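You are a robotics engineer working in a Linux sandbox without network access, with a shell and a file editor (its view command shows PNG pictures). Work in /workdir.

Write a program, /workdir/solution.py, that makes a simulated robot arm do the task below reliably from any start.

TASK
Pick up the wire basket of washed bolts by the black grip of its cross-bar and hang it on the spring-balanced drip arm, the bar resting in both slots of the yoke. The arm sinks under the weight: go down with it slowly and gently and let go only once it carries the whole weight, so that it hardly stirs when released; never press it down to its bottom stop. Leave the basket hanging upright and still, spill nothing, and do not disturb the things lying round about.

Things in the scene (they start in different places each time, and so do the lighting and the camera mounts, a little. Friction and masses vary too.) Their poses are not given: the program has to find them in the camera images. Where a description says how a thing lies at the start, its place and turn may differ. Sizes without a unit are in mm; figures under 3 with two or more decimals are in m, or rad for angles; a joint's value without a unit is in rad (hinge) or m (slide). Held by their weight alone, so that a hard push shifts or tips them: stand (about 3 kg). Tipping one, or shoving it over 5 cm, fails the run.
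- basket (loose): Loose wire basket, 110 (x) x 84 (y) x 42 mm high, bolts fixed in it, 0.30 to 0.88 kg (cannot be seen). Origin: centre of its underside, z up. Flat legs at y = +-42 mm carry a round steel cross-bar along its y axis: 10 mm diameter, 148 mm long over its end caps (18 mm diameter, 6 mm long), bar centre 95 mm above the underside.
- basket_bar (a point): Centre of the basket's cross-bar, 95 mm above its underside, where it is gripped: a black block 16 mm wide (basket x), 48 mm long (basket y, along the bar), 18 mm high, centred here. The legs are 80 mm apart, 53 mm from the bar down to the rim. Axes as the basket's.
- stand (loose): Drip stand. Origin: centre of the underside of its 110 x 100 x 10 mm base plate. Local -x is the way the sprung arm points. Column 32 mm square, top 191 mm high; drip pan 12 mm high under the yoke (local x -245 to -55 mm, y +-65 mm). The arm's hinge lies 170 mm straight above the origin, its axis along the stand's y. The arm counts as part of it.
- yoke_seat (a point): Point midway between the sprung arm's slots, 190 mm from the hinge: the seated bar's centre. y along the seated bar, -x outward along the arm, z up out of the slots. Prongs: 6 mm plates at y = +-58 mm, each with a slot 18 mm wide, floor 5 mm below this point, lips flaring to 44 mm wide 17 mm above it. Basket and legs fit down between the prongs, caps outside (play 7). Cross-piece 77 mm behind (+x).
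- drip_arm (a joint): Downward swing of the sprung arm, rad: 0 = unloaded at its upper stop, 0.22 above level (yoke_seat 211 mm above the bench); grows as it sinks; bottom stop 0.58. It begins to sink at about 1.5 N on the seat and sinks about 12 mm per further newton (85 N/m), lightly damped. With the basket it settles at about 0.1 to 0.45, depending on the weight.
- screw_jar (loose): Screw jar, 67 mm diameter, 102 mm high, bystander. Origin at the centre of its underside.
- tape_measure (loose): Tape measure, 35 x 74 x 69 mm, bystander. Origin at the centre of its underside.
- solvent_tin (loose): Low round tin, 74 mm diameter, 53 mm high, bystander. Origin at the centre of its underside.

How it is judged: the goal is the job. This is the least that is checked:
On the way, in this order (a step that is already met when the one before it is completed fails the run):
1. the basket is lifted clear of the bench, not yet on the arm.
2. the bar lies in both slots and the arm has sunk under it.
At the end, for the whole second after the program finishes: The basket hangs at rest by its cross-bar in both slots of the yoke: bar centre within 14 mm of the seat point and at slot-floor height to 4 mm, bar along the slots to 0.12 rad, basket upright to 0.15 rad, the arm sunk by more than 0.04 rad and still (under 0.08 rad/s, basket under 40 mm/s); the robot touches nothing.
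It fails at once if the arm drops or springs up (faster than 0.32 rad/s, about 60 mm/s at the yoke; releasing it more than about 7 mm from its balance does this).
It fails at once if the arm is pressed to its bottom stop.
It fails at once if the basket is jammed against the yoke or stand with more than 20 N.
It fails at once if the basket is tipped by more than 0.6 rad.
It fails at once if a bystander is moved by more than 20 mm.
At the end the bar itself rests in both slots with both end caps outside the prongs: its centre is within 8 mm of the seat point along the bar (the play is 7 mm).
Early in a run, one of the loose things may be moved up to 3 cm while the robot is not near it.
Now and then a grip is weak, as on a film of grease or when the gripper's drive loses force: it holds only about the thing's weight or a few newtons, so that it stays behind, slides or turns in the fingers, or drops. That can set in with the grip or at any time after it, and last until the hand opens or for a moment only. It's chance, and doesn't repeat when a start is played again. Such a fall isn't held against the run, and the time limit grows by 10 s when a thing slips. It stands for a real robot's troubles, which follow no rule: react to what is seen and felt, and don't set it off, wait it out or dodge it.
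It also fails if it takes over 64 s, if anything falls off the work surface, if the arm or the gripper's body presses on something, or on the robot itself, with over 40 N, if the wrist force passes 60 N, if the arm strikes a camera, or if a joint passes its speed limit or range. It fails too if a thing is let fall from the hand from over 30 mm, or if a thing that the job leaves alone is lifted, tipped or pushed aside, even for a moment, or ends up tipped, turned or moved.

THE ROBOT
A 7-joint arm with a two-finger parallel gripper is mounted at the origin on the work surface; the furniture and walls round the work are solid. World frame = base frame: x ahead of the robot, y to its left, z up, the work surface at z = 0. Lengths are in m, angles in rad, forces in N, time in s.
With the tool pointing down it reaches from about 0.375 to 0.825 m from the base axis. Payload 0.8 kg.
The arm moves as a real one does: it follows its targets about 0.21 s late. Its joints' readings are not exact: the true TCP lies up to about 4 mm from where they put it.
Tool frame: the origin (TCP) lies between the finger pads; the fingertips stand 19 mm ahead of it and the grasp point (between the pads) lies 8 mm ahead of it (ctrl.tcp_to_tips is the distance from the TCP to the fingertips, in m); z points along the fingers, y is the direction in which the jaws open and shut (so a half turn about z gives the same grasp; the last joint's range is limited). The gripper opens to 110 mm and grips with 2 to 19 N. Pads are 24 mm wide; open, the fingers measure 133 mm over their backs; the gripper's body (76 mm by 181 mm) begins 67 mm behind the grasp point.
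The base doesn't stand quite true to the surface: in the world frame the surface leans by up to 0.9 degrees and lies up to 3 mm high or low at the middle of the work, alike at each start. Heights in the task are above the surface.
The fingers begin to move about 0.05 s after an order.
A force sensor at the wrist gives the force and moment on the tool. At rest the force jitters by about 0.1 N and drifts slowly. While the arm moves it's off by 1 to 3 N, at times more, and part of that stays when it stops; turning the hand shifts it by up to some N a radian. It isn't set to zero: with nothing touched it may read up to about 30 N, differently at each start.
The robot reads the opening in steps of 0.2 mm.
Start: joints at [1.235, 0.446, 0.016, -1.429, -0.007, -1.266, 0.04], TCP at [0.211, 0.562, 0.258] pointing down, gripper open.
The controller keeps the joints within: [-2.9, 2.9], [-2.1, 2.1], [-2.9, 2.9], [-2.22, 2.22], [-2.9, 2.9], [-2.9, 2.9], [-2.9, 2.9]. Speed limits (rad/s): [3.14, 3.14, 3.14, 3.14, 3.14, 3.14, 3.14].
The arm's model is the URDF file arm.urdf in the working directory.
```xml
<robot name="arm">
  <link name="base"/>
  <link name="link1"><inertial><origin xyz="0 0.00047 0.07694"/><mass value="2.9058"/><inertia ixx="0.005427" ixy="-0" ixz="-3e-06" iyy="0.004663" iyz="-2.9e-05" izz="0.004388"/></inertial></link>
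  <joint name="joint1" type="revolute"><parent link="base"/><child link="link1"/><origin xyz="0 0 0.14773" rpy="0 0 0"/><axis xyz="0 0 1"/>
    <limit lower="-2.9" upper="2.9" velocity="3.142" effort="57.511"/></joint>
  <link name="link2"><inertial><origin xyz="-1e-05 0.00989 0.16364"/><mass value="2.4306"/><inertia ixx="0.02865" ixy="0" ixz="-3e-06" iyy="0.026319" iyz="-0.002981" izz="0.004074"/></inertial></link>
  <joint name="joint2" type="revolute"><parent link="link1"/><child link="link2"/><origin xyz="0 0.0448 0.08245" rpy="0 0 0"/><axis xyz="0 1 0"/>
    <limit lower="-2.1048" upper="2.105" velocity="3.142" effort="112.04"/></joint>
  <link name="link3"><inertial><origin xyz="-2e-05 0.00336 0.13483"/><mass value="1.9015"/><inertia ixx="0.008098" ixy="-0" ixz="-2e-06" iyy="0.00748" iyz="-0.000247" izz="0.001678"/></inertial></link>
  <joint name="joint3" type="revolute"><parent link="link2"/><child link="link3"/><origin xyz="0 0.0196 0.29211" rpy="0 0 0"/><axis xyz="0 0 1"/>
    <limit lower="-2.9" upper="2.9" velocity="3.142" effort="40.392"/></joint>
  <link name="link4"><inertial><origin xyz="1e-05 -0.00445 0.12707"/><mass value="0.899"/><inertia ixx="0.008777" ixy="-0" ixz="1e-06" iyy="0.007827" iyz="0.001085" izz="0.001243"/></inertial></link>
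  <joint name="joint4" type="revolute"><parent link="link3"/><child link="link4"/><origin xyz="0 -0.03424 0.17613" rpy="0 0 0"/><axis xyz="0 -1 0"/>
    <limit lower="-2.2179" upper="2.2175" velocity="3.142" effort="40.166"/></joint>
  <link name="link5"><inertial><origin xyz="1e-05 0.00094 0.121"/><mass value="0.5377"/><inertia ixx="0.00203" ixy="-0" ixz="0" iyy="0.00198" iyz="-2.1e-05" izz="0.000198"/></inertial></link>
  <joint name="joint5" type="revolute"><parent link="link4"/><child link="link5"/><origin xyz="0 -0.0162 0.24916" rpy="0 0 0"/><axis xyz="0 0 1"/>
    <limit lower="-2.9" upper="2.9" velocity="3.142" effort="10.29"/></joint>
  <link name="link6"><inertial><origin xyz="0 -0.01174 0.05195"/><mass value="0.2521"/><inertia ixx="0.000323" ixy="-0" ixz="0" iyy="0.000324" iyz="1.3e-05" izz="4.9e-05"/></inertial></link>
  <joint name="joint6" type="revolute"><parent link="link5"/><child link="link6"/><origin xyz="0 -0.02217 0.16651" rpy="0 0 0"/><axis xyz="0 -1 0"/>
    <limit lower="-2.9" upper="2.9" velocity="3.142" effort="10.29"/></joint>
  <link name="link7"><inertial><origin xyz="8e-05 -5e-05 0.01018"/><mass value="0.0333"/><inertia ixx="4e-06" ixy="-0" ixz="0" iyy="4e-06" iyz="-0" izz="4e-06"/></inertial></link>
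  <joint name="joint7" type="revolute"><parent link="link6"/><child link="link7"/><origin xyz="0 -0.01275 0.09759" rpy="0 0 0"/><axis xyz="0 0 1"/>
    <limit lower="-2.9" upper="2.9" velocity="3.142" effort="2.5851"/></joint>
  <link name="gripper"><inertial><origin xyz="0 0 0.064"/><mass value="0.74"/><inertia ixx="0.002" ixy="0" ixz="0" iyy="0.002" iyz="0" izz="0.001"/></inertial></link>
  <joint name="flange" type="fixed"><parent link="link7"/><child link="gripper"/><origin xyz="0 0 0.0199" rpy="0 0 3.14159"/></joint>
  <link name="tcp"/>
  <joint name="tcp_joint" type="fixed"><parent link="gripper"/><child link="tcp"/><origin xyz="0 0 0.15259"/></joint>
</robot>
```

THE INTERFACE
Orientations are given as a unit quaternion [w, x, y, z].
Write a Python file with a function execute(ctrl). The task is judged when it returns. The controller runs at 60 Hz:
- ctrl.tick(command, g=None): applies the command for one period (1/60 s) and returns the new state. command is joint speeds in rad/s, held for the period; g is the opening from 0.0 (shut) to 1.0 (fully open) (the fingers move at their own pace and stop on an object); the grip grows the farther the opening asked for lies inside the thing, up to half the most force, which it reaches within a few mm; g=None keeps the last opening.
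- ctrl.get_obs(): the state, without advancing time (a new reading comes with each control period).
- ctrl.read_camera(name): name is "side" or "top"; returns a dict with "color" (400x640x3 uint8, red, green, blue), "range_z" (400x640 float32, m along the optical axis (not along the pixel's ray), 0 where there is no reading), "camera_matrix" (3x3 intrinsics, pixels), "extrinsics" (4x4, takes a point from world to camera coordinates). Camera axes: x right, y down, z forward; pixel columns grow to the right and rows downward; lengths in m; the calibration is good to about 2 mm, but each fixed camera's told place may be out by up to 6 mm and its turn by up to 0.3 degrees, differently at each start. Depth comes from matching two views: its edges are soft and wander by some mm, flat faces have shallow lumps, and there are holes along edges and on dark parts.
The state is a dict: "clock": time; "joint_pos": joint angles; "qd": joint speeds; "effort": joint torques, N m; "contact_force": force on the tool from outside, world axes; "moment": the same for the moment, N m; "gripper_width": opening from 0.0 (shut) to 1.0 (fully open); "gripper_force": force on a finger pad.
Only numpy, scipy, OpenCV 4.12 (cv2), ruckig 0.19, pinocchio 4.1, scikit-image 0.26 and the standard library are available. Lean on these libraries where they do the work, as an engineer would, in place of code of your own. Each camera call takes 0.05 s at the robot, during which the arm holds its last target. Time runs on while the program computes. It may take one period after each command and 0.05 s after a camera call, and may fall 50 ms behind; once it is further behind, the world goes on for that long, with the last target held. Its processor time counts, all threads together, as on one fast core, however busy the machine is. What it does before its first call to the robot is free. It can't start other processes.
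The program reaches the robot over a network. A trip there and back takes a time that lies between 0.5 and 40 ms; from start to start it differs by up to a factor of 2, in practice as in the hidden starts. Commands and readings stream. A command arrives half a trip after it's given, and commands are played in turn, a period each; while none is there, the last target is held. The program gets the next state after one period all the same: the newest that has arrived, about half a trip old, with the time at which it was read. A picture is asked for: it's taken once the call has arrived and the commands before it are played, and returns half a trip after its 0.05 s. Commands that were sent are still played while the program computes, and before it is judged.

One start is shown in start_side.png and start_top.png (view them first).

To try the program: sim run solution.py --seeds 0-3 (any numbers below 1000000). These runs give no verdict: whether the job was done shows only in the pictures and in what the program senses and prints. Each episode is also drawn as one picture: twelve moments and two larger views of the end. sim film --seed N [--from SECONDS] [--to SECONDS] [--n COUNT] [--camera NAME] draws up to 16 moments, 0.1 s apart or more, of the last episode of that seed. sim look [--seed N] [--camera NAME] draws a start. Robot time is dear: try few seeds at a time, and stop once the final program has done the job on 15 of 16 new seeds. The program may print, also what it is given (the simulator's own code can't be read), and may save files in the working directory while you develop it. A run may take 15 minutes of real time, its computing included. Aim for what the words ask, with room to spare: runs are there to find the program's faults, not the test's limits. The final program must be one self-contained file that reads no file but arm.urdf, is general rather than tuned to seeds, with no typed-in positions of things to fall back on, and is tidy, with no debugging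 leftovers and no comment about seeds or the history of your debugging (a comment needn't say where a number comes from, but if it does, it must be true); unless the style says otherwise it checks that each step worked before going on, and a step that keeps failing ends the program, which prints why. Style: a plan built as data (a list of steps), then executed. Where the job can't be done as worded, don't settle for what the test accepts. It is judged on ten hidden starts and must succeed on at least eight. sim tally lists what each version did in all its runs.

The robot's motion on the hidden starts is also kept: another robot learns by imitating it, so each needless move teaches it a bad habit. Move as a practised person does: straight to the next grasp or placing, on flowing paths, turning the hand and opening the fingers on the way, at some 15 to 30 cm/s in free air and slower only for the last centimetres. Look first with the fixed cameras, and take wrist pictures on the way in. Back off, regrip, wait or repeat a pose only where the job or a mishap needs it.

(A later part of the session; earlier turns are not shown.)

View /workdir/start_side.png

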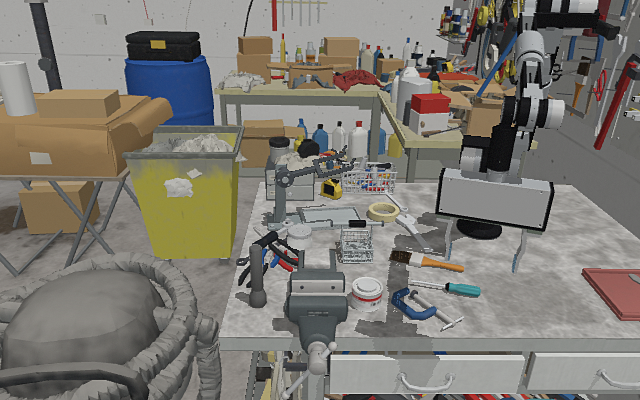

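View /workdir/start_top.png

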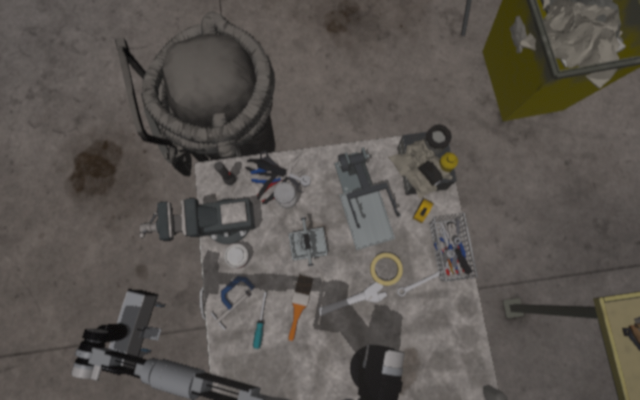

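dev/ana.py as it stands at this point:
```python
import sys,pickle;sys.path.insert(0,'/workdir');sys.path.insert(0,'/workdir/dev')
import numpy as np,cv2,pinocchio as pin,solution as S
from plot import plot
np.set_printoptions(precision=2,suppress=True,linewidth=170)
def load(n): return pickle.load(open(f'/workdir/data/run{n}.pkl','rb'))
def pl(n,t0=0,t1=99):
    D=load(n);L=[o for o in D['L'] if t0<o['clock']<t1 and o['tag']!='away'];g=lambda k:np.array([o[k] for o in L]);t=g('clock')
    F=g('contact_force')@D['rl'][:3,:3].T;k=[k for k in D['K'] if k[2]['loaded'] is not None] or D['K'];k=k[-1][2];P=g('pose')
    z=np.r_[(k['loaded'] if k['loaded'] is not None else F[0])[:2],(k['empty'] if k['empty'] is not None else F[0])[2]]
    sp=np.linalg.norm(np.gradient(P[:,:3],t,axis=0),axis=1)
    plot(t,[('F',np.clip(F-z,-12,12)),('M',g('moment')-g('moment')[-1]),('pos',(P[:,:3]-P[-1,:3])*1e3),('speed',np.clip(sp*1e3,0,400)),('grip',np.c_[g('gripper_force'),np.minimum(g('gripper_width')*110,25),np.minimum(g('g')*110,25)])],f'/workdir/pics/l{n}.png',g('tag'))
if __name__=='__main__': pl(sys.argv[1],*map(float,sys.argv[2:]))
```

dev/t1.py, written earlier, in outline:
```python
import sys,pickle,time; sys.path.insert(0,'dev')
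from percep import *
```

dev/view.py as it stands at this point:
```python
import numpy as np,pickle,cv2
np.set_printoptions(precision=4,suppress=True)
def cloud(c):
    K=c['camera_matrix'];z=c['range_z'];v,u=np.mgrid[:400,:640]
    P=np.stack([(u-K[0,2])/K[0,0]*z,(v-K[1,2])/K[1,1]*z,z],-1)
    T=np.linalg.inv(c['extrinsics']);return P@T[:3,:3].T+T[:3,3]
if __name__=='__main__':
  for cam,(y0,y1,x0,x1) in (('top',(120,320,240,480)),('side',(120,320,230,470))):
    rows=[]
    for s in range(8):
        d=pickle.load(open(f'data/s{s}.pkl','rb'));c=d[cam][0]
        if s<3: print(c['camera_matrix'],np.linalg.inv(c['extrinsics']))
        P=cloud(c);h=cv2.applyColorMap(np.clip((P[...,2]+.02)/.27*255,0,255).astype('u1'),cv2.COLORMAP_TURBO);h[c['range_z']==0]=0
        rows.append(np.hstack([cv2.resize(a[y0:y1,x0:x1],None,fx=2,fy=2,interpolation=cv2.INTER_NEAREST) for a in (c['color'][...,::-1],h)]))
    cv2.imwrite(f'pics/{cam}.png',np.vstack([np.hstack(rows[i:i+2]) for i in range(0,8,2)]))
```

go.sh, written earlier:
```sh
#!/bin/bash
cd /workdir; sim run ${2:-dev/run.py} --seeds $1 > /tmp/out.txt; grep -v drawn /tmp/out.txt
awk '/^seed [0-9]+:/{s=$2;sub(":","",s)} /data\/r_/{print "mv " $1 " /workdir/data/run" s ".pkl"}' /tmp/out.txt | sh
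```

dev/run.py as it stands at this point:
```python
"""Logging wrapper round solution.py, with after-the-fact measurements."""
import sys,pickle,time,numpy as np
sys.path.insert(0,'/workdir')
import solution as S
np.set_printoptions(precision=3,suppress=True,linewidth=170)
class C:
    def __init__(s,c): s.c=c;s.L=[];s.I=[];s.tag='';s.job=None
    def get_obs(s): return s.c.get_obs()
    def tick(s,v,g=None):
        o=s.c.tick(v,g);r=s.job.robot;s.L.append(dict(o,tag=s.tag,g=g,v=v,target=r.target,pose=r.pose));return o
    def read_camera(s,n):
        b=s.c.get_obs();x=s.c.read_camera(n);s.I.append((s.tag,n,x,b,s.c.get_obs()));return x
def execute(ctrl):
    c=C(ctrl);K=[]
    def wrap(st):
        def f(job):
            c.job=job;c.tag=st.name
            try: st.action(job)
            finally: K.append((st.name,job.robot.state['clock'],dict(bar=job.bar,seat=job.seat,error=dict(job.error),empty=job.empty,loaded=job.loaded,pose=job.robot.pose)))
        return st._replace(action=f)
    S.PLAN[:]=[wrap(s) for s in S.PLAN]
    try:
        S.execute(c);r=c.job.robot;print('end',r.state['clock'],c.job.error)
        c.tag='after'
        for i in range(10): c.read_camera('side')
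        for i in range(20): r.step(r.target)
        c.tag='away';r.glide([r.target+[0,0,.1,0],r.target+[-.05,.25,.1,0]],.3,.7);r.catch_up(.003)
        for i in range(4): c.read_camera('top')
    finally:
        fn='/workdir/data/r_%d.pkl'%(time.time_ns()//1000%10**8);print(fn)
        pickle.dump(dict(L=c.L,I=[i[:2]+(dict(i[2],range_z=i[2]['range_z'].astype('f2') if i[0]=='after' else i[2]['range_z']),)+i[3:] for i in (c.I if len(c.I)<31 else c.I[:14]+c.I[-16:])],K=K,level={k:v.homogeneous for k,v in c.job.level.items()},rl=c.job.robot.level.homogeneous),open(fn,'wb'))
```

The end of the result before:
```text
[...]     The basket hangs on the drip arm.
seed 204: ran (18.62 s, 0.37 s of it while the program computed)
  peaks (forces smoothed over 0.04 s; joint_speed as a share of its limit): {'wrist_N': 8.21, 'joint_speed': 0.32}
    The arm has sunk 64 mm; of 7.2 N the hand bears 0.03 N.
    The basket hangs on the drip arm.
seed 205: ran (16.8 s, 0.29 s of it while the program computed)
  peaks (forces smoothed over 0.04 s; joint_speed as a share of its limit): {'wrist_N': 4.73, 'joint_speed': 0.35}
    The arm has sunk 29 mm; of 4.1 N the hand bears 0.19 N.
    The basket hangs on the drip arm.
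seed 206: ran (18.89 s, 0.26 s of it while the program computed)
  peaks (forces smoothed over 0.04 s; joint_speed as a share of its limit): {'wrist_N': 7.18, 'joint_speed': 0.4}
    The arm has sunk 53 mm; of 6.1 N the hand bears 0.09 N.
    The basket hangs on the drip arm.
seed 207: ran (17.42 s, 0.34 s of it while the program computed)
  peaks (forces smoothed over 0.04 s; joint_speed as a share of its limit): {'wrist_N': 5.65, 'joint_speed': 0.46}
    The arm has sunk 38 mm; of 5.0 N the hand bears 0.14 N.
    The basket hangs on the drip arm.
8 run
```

```bash
cd /workdir; sim film --seed 203 --from 8 --to 14 --n 4 --camera side; sim film --seed 203 --from 4 --to 15 --n 16 --camera side; python3 - <<'E'
import cv2,numpy as np,glob,os
fs=sorted(glob.glob('pics/part_*_203.png'),key=os.path.getmtime);im=cv2.imread(fs[-1])
T=[im[r*225:(r+1)*225,c*300:(c+1)*300][70:160,120:210] for r in range(4) for c in range(4)]
T=[cv2.resize(t,None,fx=4.5,fy=4.5,interpolation=cv2.INTER_CUBIC) for t in T]
cv2.imwrite('pics/b.png',np.vstack([np.hstack(T[i:i+4]) for i in range(0,16,4)]))
E
dev/go.sh 203; python3 dev/ana.py 203 3 20
```

View /workdir/pics/b.png

View /workdir/pics/l203.png

```text
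picture: /workdir/pics/part_7_203.png
picture: /workdir/pics/part_8_203.png
seed 203: ran (21.92 s, 0.37 s of it while the program computed)
  peaks (forces smoothed over 0.04 s; joint_speed as a share of its limit): {'wrist_N': 6.53, 'joint_speed': 0.25}
  printed:
    The arm has sunk 44 mm; of 5.7 N the hand bears 0.10 N.
    The basket hangs on the drip arm.
    end 17.0667 {'top': array([-0.001,  0.007,  0.001,  0.   ]), 'side': array([-0.008, -0.004, -0.   ,  0.   ])}
    /workdir/data/r_61960489.pkl
1 run
```

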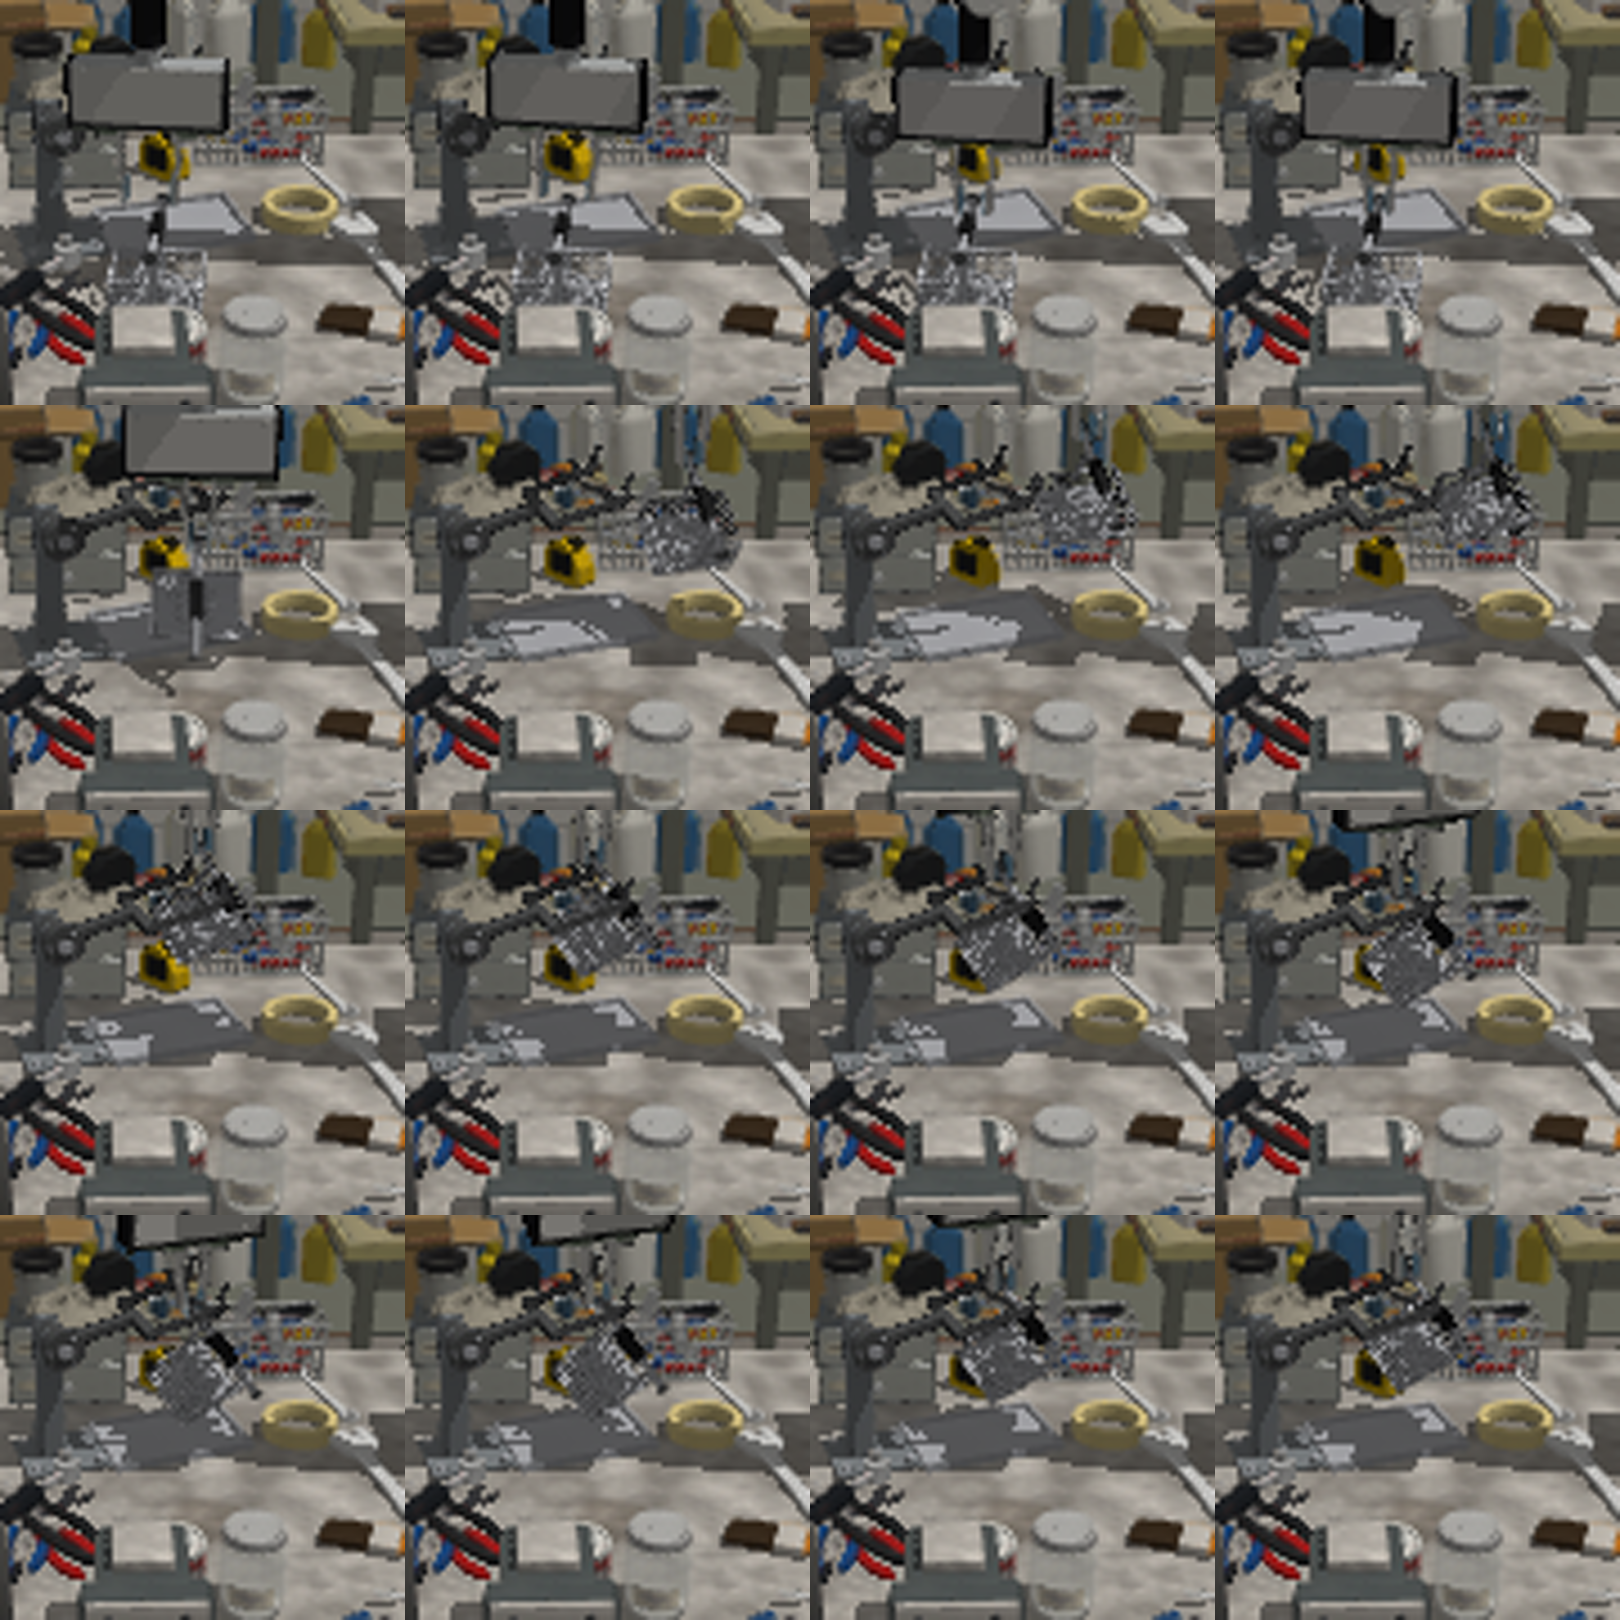

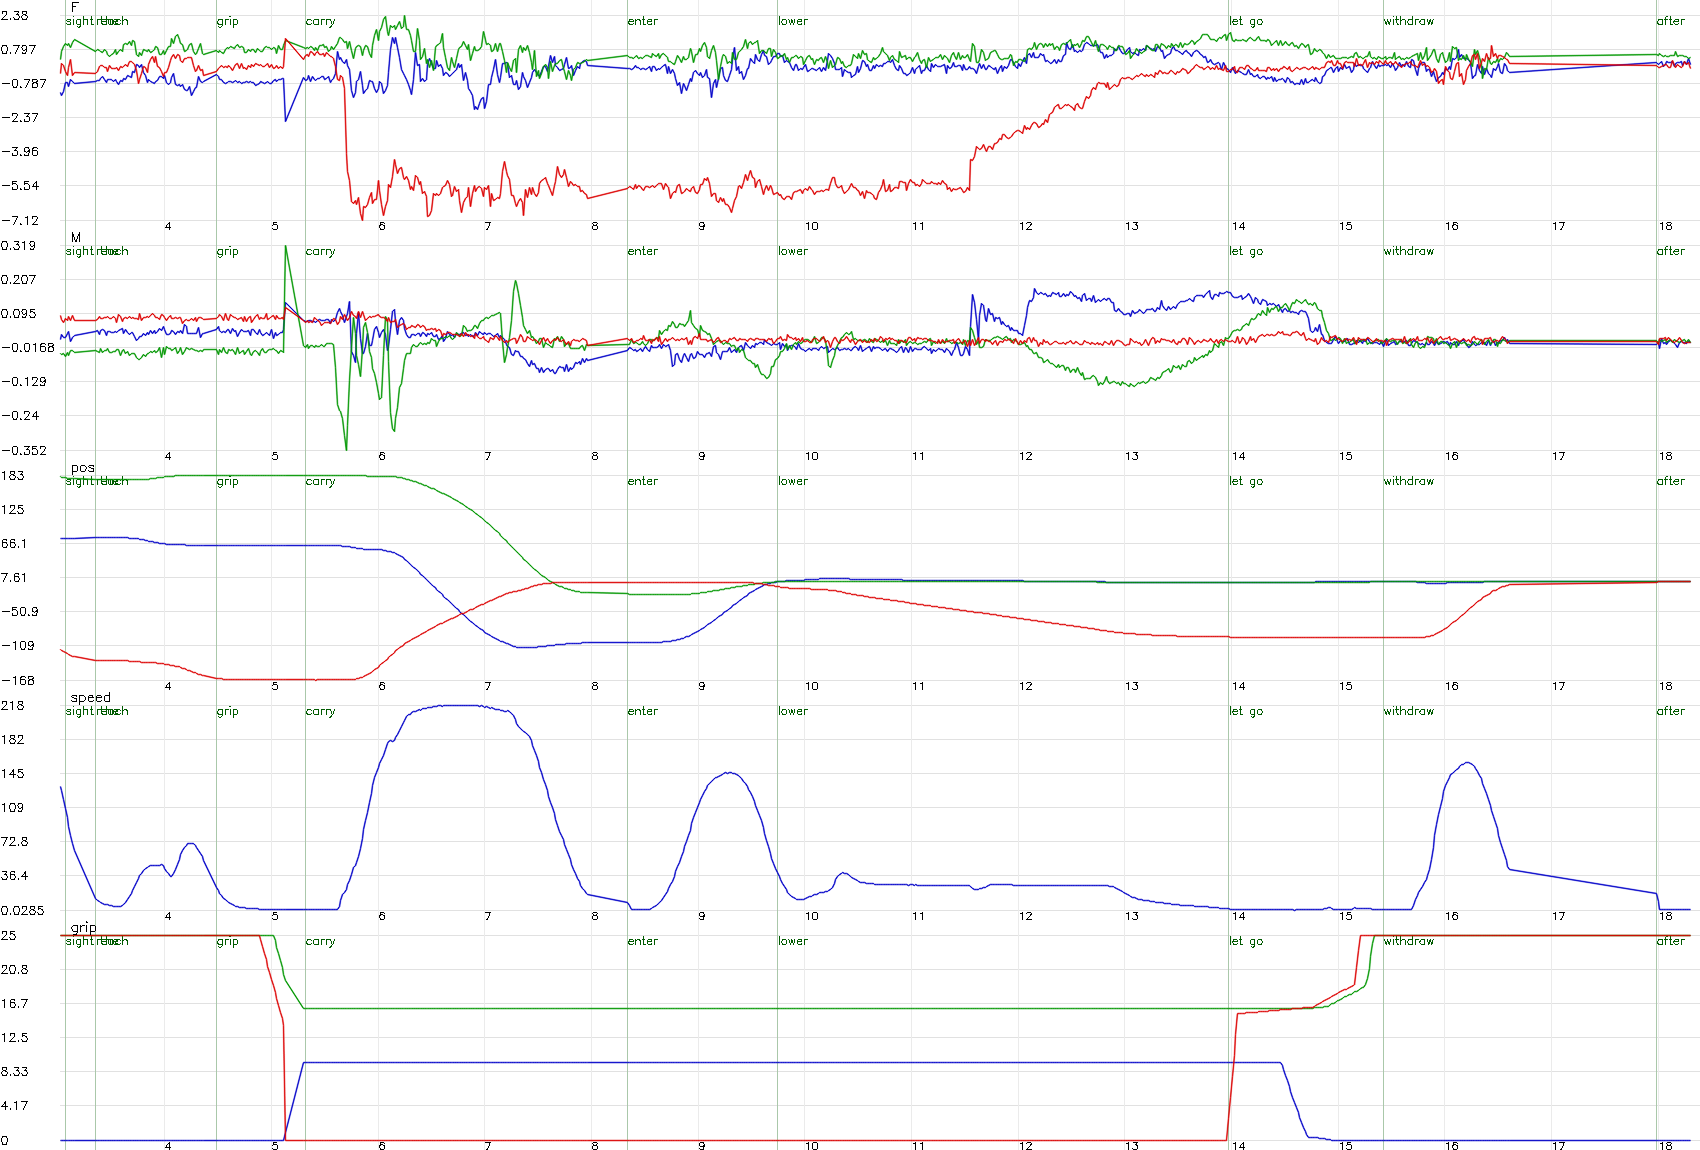

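```bash
cd /workdir; cat > dev/t7.py <<'E'
from ana import *
from t1 import over
import view
FB=S.Finder(S.HANDLE,S.BAR_HEIGHT,(-.025,.02))
f=S.View.fit
def fit(*a,**k): r=f(*a,**k);print('    ',a[2]*1e3,r[0]*1e3,'%.2f'%r[1]);return r
S.View.fit=fit
D=load(203);lv={c:pin.SE3(m) for c,m in D['level'].items()};K={k[0]:k[2] for k in D['K']};k=K['sight the bar'];e=k['error']['side']
sh=lambda tag,c:[i[2] for i in D['I'] if i[0]==tag and i[1]==c]
print(K['survey']['bar'],k['bar'],K['survey']['seat'],e)
s=sh('sight the bar','side');h=k['pose']+e
for fr in(s,s[:1],s[1:]):
    v=S.View(fr,lv['side']);b,q=FB.near(v,K['survey']['bar']+e,[(S.FINGERS,h)]);print(b,q)
v=S.View(s,lv['side']);b=k['bar']+e
print([(d,round(v.match(S.HANDLE,S.shifted(b,y=d*1e-3),[(S.FINGERS,h)]),2)) for d in range(-80,81,10)])
c=s[0];P=view.cloud(c);hh=cv2.applyColorMap(np.clip((P[...,2]+.02)/.27*255,0,255).astype('u1'),cv2.COLORMAP_TURBO);hh[c['range_z']==0]=0
ims=[over(c,v,[(S.HANDLE,b)],b[:3],7,36),over(dict(color=hh[...,::-1]//4*3),v,[(S.HANDLE,b)],b[:3],7,36)]
c,shn,us=v.evidence(S.HANDLE,b,[(S.FINGERS,h)]);ims.append(cv2.resize(np.uint8(np.dstack([shn*us+.3*~us,shn*us,v.silhouette(S.HANDLE,b,c,shn.shape)*us])*255),(300,504),interpolation=0))
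t=sh('survey','top')[0];ims.append(over(t,S.View([t],lv['top']),[],np.array([.48,.12,.05]),2,126))
cv2.imwrite('pics/a.png',np.hstack(ims))
E
python3 dev/t7.py
```

View /workdir/pics/a.png

```text
[ 0.5053  0.095   0.0933 -0.1522] [ 0.4915  0.1032  0.095  -0.1562] [ 0.4286 -0.0747  0.2097  0.2288] [-0.0081 -0.0039 -0.      0.    ]
     [ 484.1355  106.0786   95.     -174.5329] [ 483.2957   98.9566   95.     -157.3732] 0.93
     [ 480.1355   78.0786   95.     -174.5329] [ 483.3417   99.2601   95.     -157.0853] 0.93
     [488.1355 134.0786  95.     -87.2665] [ 483.3131   99.3178   95.     -157.3714] 0.93
[ 0.4833  0.099   0.095  -0.1574] 0.9297234548529948
     [ 484.1355  106.0786   95.     -174.5329] [ 483.5365   95.9293   95.     -160.6908] 0.90
     [ 480.1355   78.0786   95.     -174.5329] [ 483.5145   95.9923   95.     -160.9093] 0.90
     [488.1355 134.0786  95.     -87.2665] [ 483.4682   95.9463   95.     -162.034 ] 0.90
[ 0.4835  0.0959  0.095  -0.162 ] 0.9045185759081794
     [ 484.1355  114.0786   95.     -174.5329] [ 483.0722  101.3009   95.     -154.4002] 0.88
     [ 480.1355   86.0786   95.     -174.5329] [ 483.0788  101.2674   95.     -156.1173] 0.88
     [476.1355  58.0786  95.     -87.2665] [ 472.0062   44.3679   95.     -201.7017] 0.89
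[ 0.472   0.0444  0.095  -0.2017] 0.8859668249875069
[(-80, 0.91), (-70, 0.89), (-60, 0.9), (-50, 0.9), (-40, 0.87), (-30, 0.79), (-20, 0.83), (-10, 0.9), (0, 0.93), (10, 0.9), (20, 0.83), (30, 0.77), (40, 0.71), (50, 0.68), (60, 0.65), (70, 0.6), (80, 0.55)]
```

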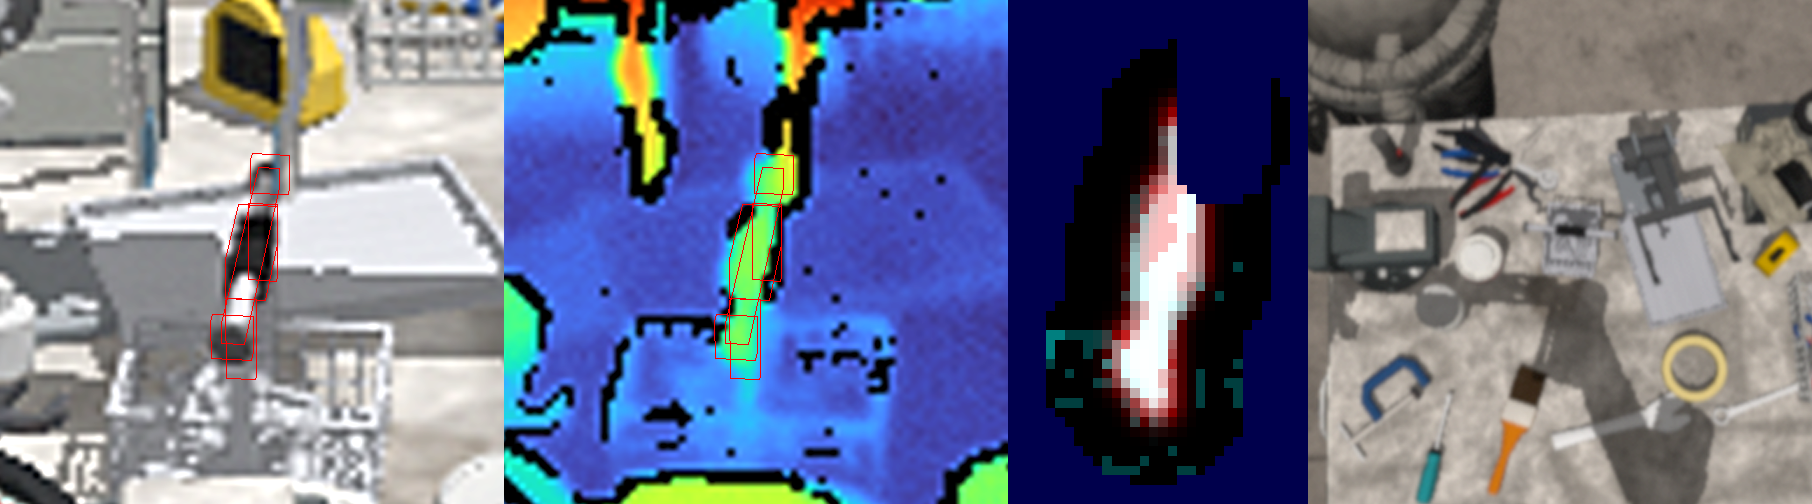

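```bash
cd /workdir; for s in $(seq 300 347); do sim look --seed $s --camera top >/dev/null; done; python3 - <<'E'
import cv2,numpy as np
print(cv2.imread('pics/look_300.png').shape)
T=[]
for s in range(300,348):
    im=cv2.imread(f'pics/look_{s}.png');k=im.shape[1]/640;h=im.shape[0]
    T.append(cv2.convertScaleAbs(cv2.resize(im[int(h*.32):int(h*.77),int(215*k):int(455*k)],(240,180)),alpha=1.3))
cv2.imwrite('pics/a.png',np.vstack([np.hstack(T[i:i+8]) for i in range(0,48,8)]))
E
```

View /workdir/pics/a.png

```text
[ WARN:0@0.007] global loadsave.cpp:275 findDecoder imread_('pics/look_300.png'): can't open/read file: check file path/integrity
Traceback (most recent call last):
  File "<stdin>", line 2, in <module>
AttributeError: 'NoneType' object has no attribute 'shape'
```

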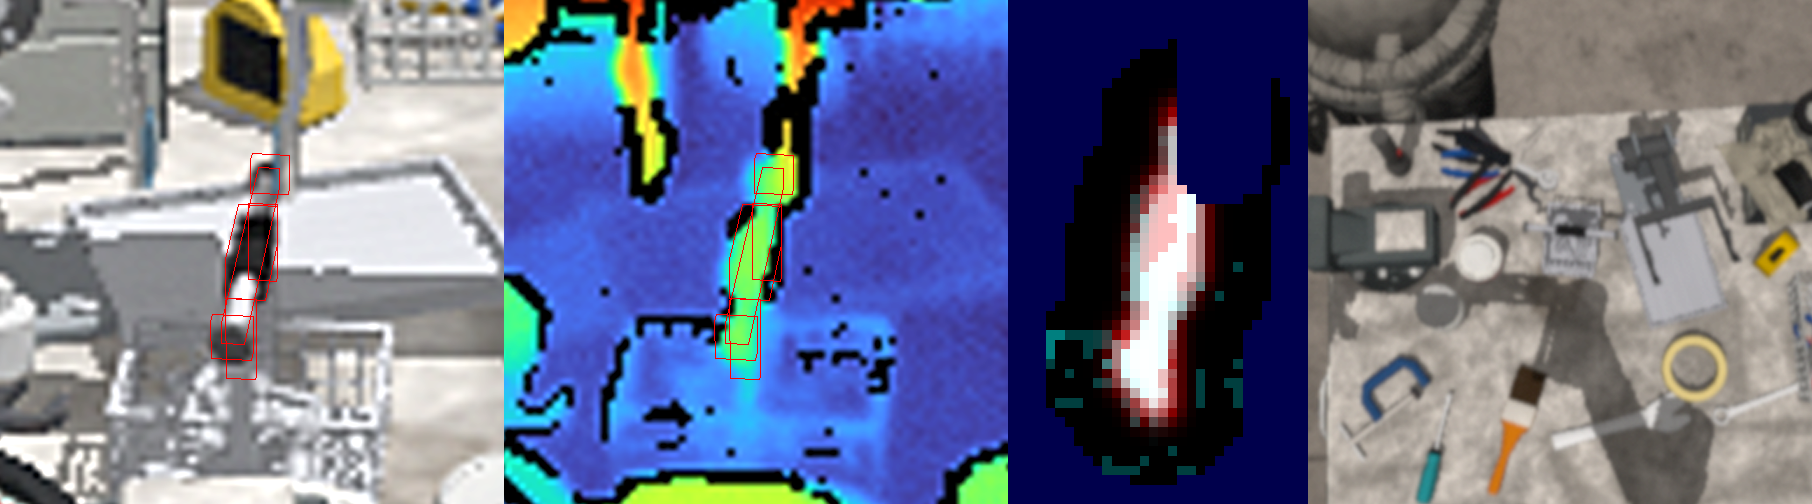

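```bash
cd /workdir; ls pics | grep look | head -3; python3 - <<'E'
import cv2,numpy as np,glob
T=[]
for s in range(300,348):
    im=cv2.imread(glob.glob(f'pics/look*{s}*.png')[0]);k=im.shape[1]/640;h=im.shape[0]
    T.append(cv2.convertScaleAbs(cv2.resize(im[int(h*.32):int(h*.77),int(215*k):int(455*k)],(240,180)),alpha=1.3))
print(im.shape)
cv2.imwrite('pics/c.png',np.vstack([np.hstack(T[i:i+8]) for i in range(0,48,8)]))
E
```

View /workdir/pics/c.png

```text
look_10.png
look_11.png
look_12.png
Traceback (most recent call last):
  File "<stdin>", line 4, in <module>
IndexError: list index out of range
```

```text
The path /workdir/pics/c.png does not exist. Please provide a valid path.
```

```bash
cd /workdir; python3 - <<'E'
import cv2,numpy as np,glob,os
T=[]
for f in sorted(glob.glob('pics/look_*.png'),key=os.path.getmtime)[-48:]:
    im=cv2.imread(f);k=im.shape[1]/640;h=im.shape[0]
    T.append(cv2.convertScaleAbs(cv2.resize(im[int(h*.32):int(h*.77),int(215*k):int(455*k)],(240,180)),alpha=1.3))
print(im.shape,len(T))
cv2.imwrite('pics/c.png',np.vstack([np.hstack(T[i:i+8]) for i in range(0,48,8)]))
E
```

View /workdir/pics/c.png

```text
(400, 640, 3) 48
```

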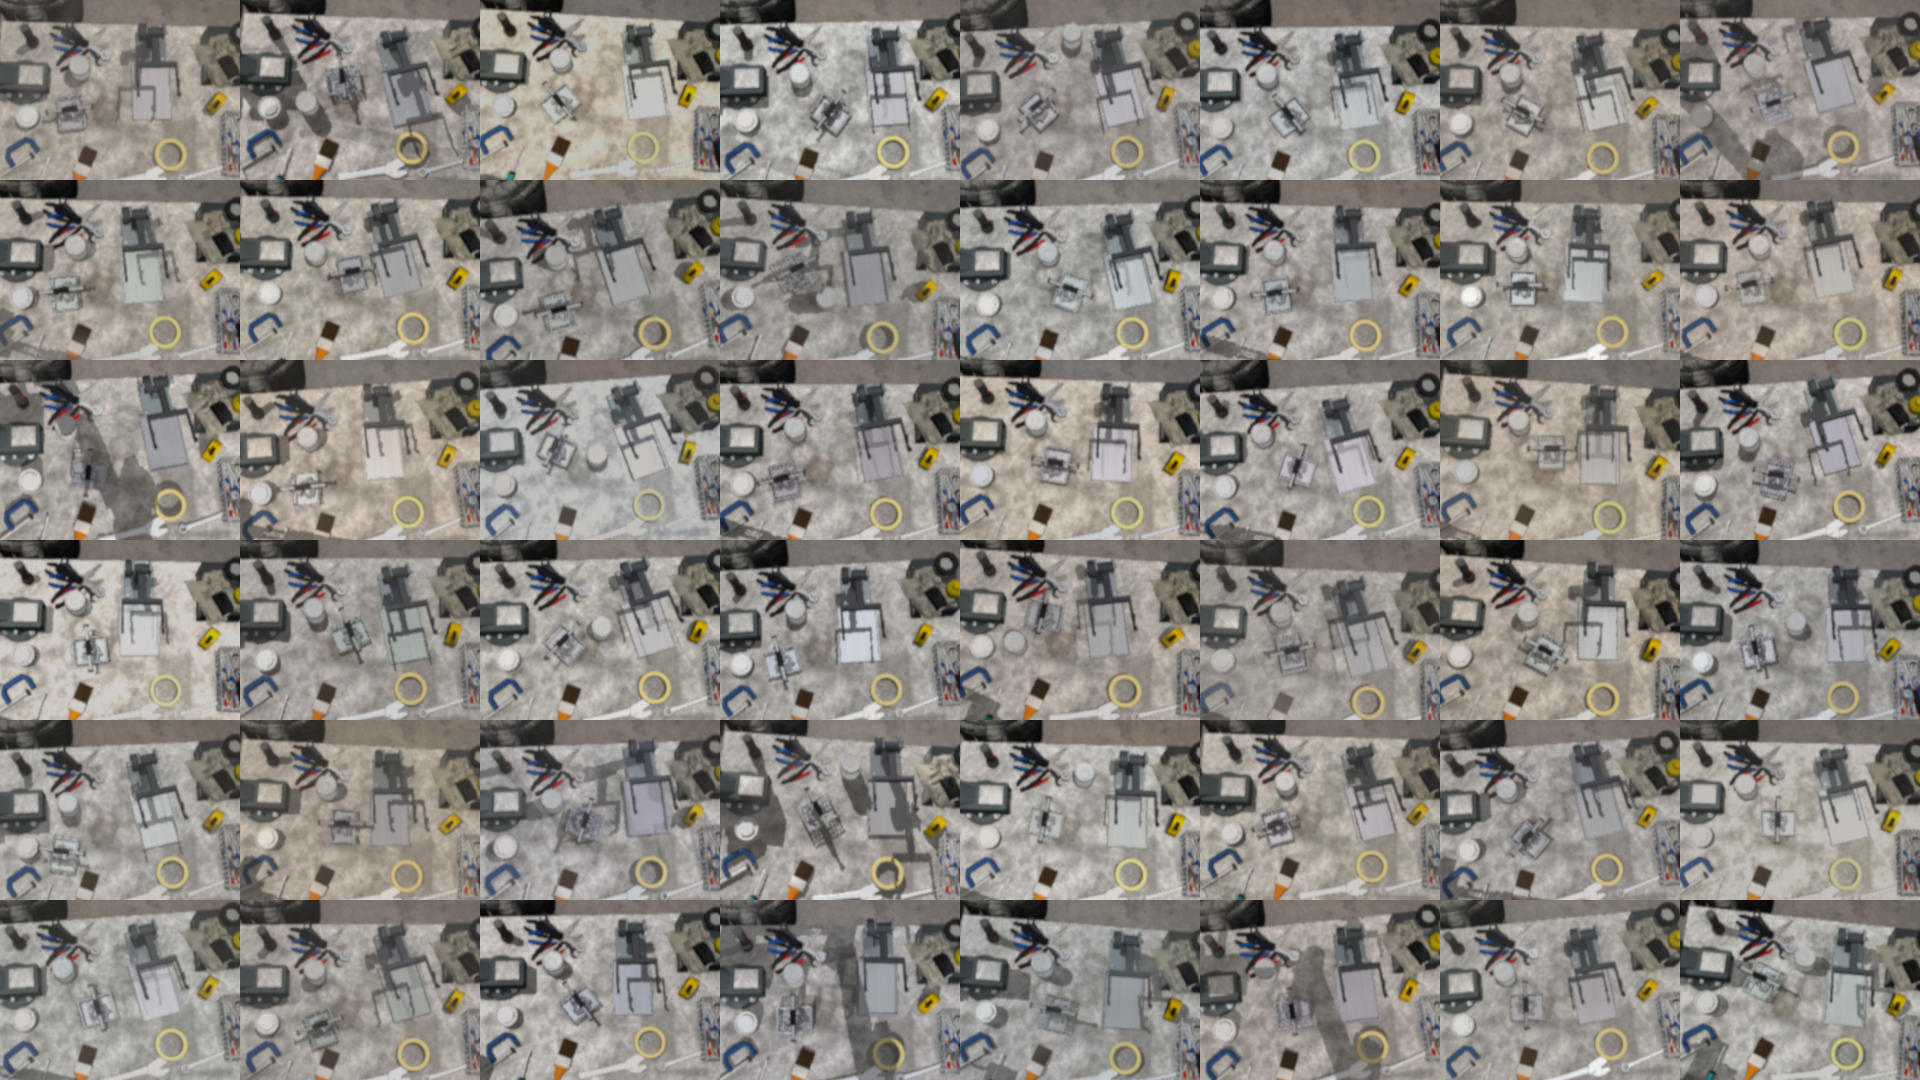

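```bash
cd /workdir; cat > dev/cap2.py <<'E'
import pickle,time
def execute(ctrl):
    d={'obs':ctrl.get_obs(),'top':[ctrl.read_camera('top') for _ in range(2)],'side':[ctrl.read_camera('side')]}
    fn='/workdir/data/r_%d.pkl'%(time.time_ns()//1000%10**8);pickle.dump(d,open(fn,'wb'));print(fn)
E
dev/go.sh 300-347 dev/cap2.py | tail -1; cat > dev/lay.py <<'E'
from ana import *
class C:
    def __init__(c,d): c.d=d;c.q=d['obs']['joint_pos'].copy();c.t=0;c.k=0
    def get_obs(c): return dict(c.d['obs'],joint_pos=c.q,clock=c.t)
    def read_camera(c,n): c.k+=1;return c.d[n][c.k%len(c.d[n])]
    def tick(c,v,g): c.q=c.q+v/60;c.t+=1/60;return c.get_obs()
def pts(sh,d=.008):
    return np.vstack([np.array(np.meshgrid(*[np.linspace(a,b,int((b-a)/d)+2) for a,b in B])).reshape(3,-1).T for B in sh.boxes])@sh.pitch.T
H=S.Shape([(-90.5,90.5,-21,21,67,160),(-15,15,-56,56,65,105),(-38,38,-12,12,-11,80)]);Y=pts(S.YOKE,.005)
def jobs():
    j=None
    for n in range(300,348):
        c=C(load(n))
        if j is None: j=S.Job(c)
        j.robot=S.Robot(c);j.survey();yield n,j,c
if __name__=='__main__':
  for n,j,c in jobs():
    P=Y@S.turn(j.seat[3]).T+j.seat[:3];v=S.View(c.d['top'],j.level['top']);O=v.cloud(np.array([.2,-.3,.12]),np.array([.8,.5,.26]))-j.error['top'][:3]
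    print(n,j.bar,j.seat,S.relative(j.bar,j.seat)[:2],'hand-yoke %.0f'%(np.linalg.norm(H.gap(P,j.bar),axis=1).min()*1e3),'hand-any %.0f'%(np.linalg.norm(H.gap(O,j.bar),axis=1).min()*1e3))
E
sed -i 's/precision=2/precision=3/' dev/ana.py; python3 dev/lay.py
```

```text
48 run
300 [0.412 0.229 0.093 0.164] [ 0.46  -0.032  0.209  0.041] [-0.037  0.263] hand-yoke 147 hand-any 60
301 [ 0.497  0.139  0.091 -1.387] [ 0.429 -0.076  0.207  0.281] [0.124 0.188] hand-yoke 39 hand-any 47
302 [ 0.412  0.184  0.1   -0.807] [ 0.446 -0.095  0.216  0.187] [0.018 0.28 ] hand-yoke 132 hand-any 100
303 [0.412 0.104 0.092 0.921] [ 0.433 -0.084  0.209  0.054] [-0.011  0.189] hand-yoke 55 hand-any 60
304 [0.44  0.184 0.087 0.709] [ 0.442 -0.088  0.204  0.17 ] [0.044 0.268] hand-yoke 143 hand-any 69
305 [ 0.413  0.146  0.091 -0.931] [ 0.436 -0.076  0.208  0.143] [0.008 0.223] hand-yoke 73 hand-any 75
306 [ 0.419  0.166  0.093 -0.468] [ 0.445 -0.089  0.21   0.246] [0.037 0.253] hand-yoke 117 hand-any 117
307 [0.422 0.13  0.099 0.327] [ 0.467 -0.063  0.216  0.25 ] [0.004 0.199] hand-yoke 81 hand-any 84
308 [0.401 0.234 0.095 0.157] [ 0.442 -0.015  0.211  0.117] [-0.011  0.252] hand-yoke 135 hand-any 60
309 [0.459 0.107 0.098 0.214] [ 0.459 -0.048  0.214  0.255] [0.039 0.15 ] hand-yoke 33 hand-any 37
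310 [0.382 0.195 0.093 0.151] [ 0.455 -0.027  0.209  0.18 ] [-0.032  0.232] hand-yoke 114 hand-any 97
311 [0.479 0.197 0.093 0.581] [ 0.45  -0.034  0.209  0.192] [0.072 0.221] hand-yoke 103 hand-any 66
312 [ 0.423  0.1    0.093 -0.386] [ 0.432 -0.093  0.209  0.163] [0.022 0.192] hand-yoke 66 hand-any 68
313 [0.403 0.203 0.094 0.16 ] [ 0.46  -0.046  0.211  0.088] [-0.035  0.253] hand-yoke 137 hand-any 89
314 [0.422 0.204 0.097 0.008] [ 0.446  0.001  0.214 -0.04 ] [-0.032  0.202] hand-yoke 85 hand-any 85
315 [0.427 0.222 0.092 0.194] [ 0.468 -0.039  0.209  0.212] [0.014 0.264] hand-yoke 147 hand-any 68
316 [0.392 0.16  0.092 1.414] [ 0.461 -0.093  0.209  0.124] [-0.037  0.26 ] hand-yoke 108 hand-any 100
317 [0.385 0.231 0.092 0.018] [ 0.461 -0.027  0.208  0.005] [-0.075  0.259] hand-yoke 148 hand-any 76
318 [0.491 0.195 0.098 1.057] [ 0.448 -0.094  0.215  0.273] [0.12  0.267] hand-yoke 127 hand-any 49
319 [0.39  0.234 0.094 0.234] [ 0.46  -0.079  0.211  0.178] [-0.014  0.321] hand-yoke 203 hand-any 58
320 [ 0.429  0.139  0.088 -0.121] [ 0.448 -0.039  0.205 -0.029] [-0.024  0.178] hand-yoke 59 hand-any 62
321 [0.433 0.131 0.095 1.201] [ 0.419 -0.05   0.212  0.203] [0.05  0.175] hand-yoke 27 hand-any 34
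322 [0.476 0.105 0.09  0.079] [ 0.449 -0.052  0.206  0.049] [0.034 0.156] hand-yoke 39 hand-any 42
323 [ 0.396  0.134  0.094 -0.298] [ 0.469 -0.071  0.211  0.205] [-0.03   0.216] hand-yoke 93 hand-any 98
324 [ 0.407  0.157  0.094 -1.414] [ 0.457 -0.003  0.21   0.014] [-0.048  0.16 ] hand-yoke 11 hand-any 16
325 [ 0.46   0.101  0.094 -1.176] [ 0.435 -0.078  0.21   0.164] [0.054 0.172] hand-yoke 18 hand-any 25
326 [0.435 0.194 0.091 0.812] [ 0.458 -0.091  0.208  0.269] [0.053 0.281] hand-yoke 155 hand-any 56
327 [ 0.395  0.238  0.095 -1.329] [ 0.441 -0.017  0.212 -0.008] [-0.048  0.254] hand-yoke 103 hand-any 74
328 [0.507 0.181 0.099 1.437] [ 0.455 -0.028  0.216  0.18 ] [0.089 0.196] hand-yoke 42 hand-any 48
329 [0.426 0.152 0.096 0.288] [ 0.437 -0.08   0.213  0.287] [0.055 0.226] hand-yoke 109 hand-any 112
330 [ 0.417  0.102  0.095 -0.422] [ 0.473 -0.065  0.211  0.047] [-0.048  0.169] hand-yoke 49 hand-any 52
331 [ 0.423  0.191  0.096 -1.338] [ 0.462 -0.099  0.212  0.044] [-0.026  0.291] hand-yoke 138 hand-any 81
332 [ 0.362  0.251  0.097 -0.177] [ 0.434 -0.055  0.213  0.183] [-0.016  0.313] hand-yoke 195 hand-any 82
333 [0.433 0.123 0.094 0.012] [ 0.443 -0.029  0.211  0.068] [0.001 0.152] hand-yoke 34 hand-any 38
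334 [0.45  0.116 0.093 1.228] [ 0.474 -0.087  0.209  0.062] [-0.012  0.203] hand-yoke 51 hand-any 55
335 [ 0.462  0.143  0.095 -0.992] [ 0.472 -0.081  0.211  0.076] [0.006 0.224] hand-yoke 73 hand-any 75
336 [ 0.444  0.186  0.094 -1.702] [ 0.434 -0.08   0.21  -0.059] [-0.006  0.266] hand-yoke 114 hand-any 56
337 [0.406 0.22  0.094 0.322] [ 0.442 -0.095  0.211  0.276] [0.051 0.312] hand-yoke 195 hand-any 61
338 [0.4   0.154 0.095 0.799] [ 0.458 -0.089  0.211  0.165] [-0.017  0.248] hand-yoke 129 hand-any 98
339 [ 0.441  0.128  0.092 -1.588] [ 0.448 -0.094  0.208  0.237] [0.045 0.217] hand-yoke 63 hand-any 66
340 [ 0.411  0.132  0.096 -1.358] [ 0.438 -0.064  0.213  0.181] [0.009 0.197] hand-yoke 45 hand-any 45
341 [0.371 0.199 0.098 0.326] [ 0.462 -0.078  0.215  0.261] [-0.016  0.291] hand-yoke 173 hand-any 88
342 [ 0.42   0.137  0.1   -0.95 ] [ 0.444 -0.038  0.216 -0.004] [-0.024  0.175] hand-yoke 28 hand-any 33
343 [ 0.395  0.21   0.097 -1.556] [ 0.471 -0.062  0.213 -0.025] [-0.083  0.27 ] hand-yoke 125 hand-any 77
344 [ 0.411  0.144  0.097 -0.137] [ 0.442 -0.071  0.213  0.003] [-0.03   0.216] hand-yoke 97 hand-any 98
345 [ 0.415  0.151  0.097 -1.522] [ 0.431 -0.059  0.213  0.003] [-0.015  0.211] hand-yoke 59 hand-any 63
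346 [ 0.43   0.164  0.093 -1.629] [ 0.424 -0.056  0.209  0.079] [0.024 0.219] hand-yoke 65 hand-any 68
347 [ 0.488  0.208  0.093 -0.361] [ 0.439 -0.067  0.21   0.02 ] [0.055 0.274] hand-yoke 156 hand-any 63
```

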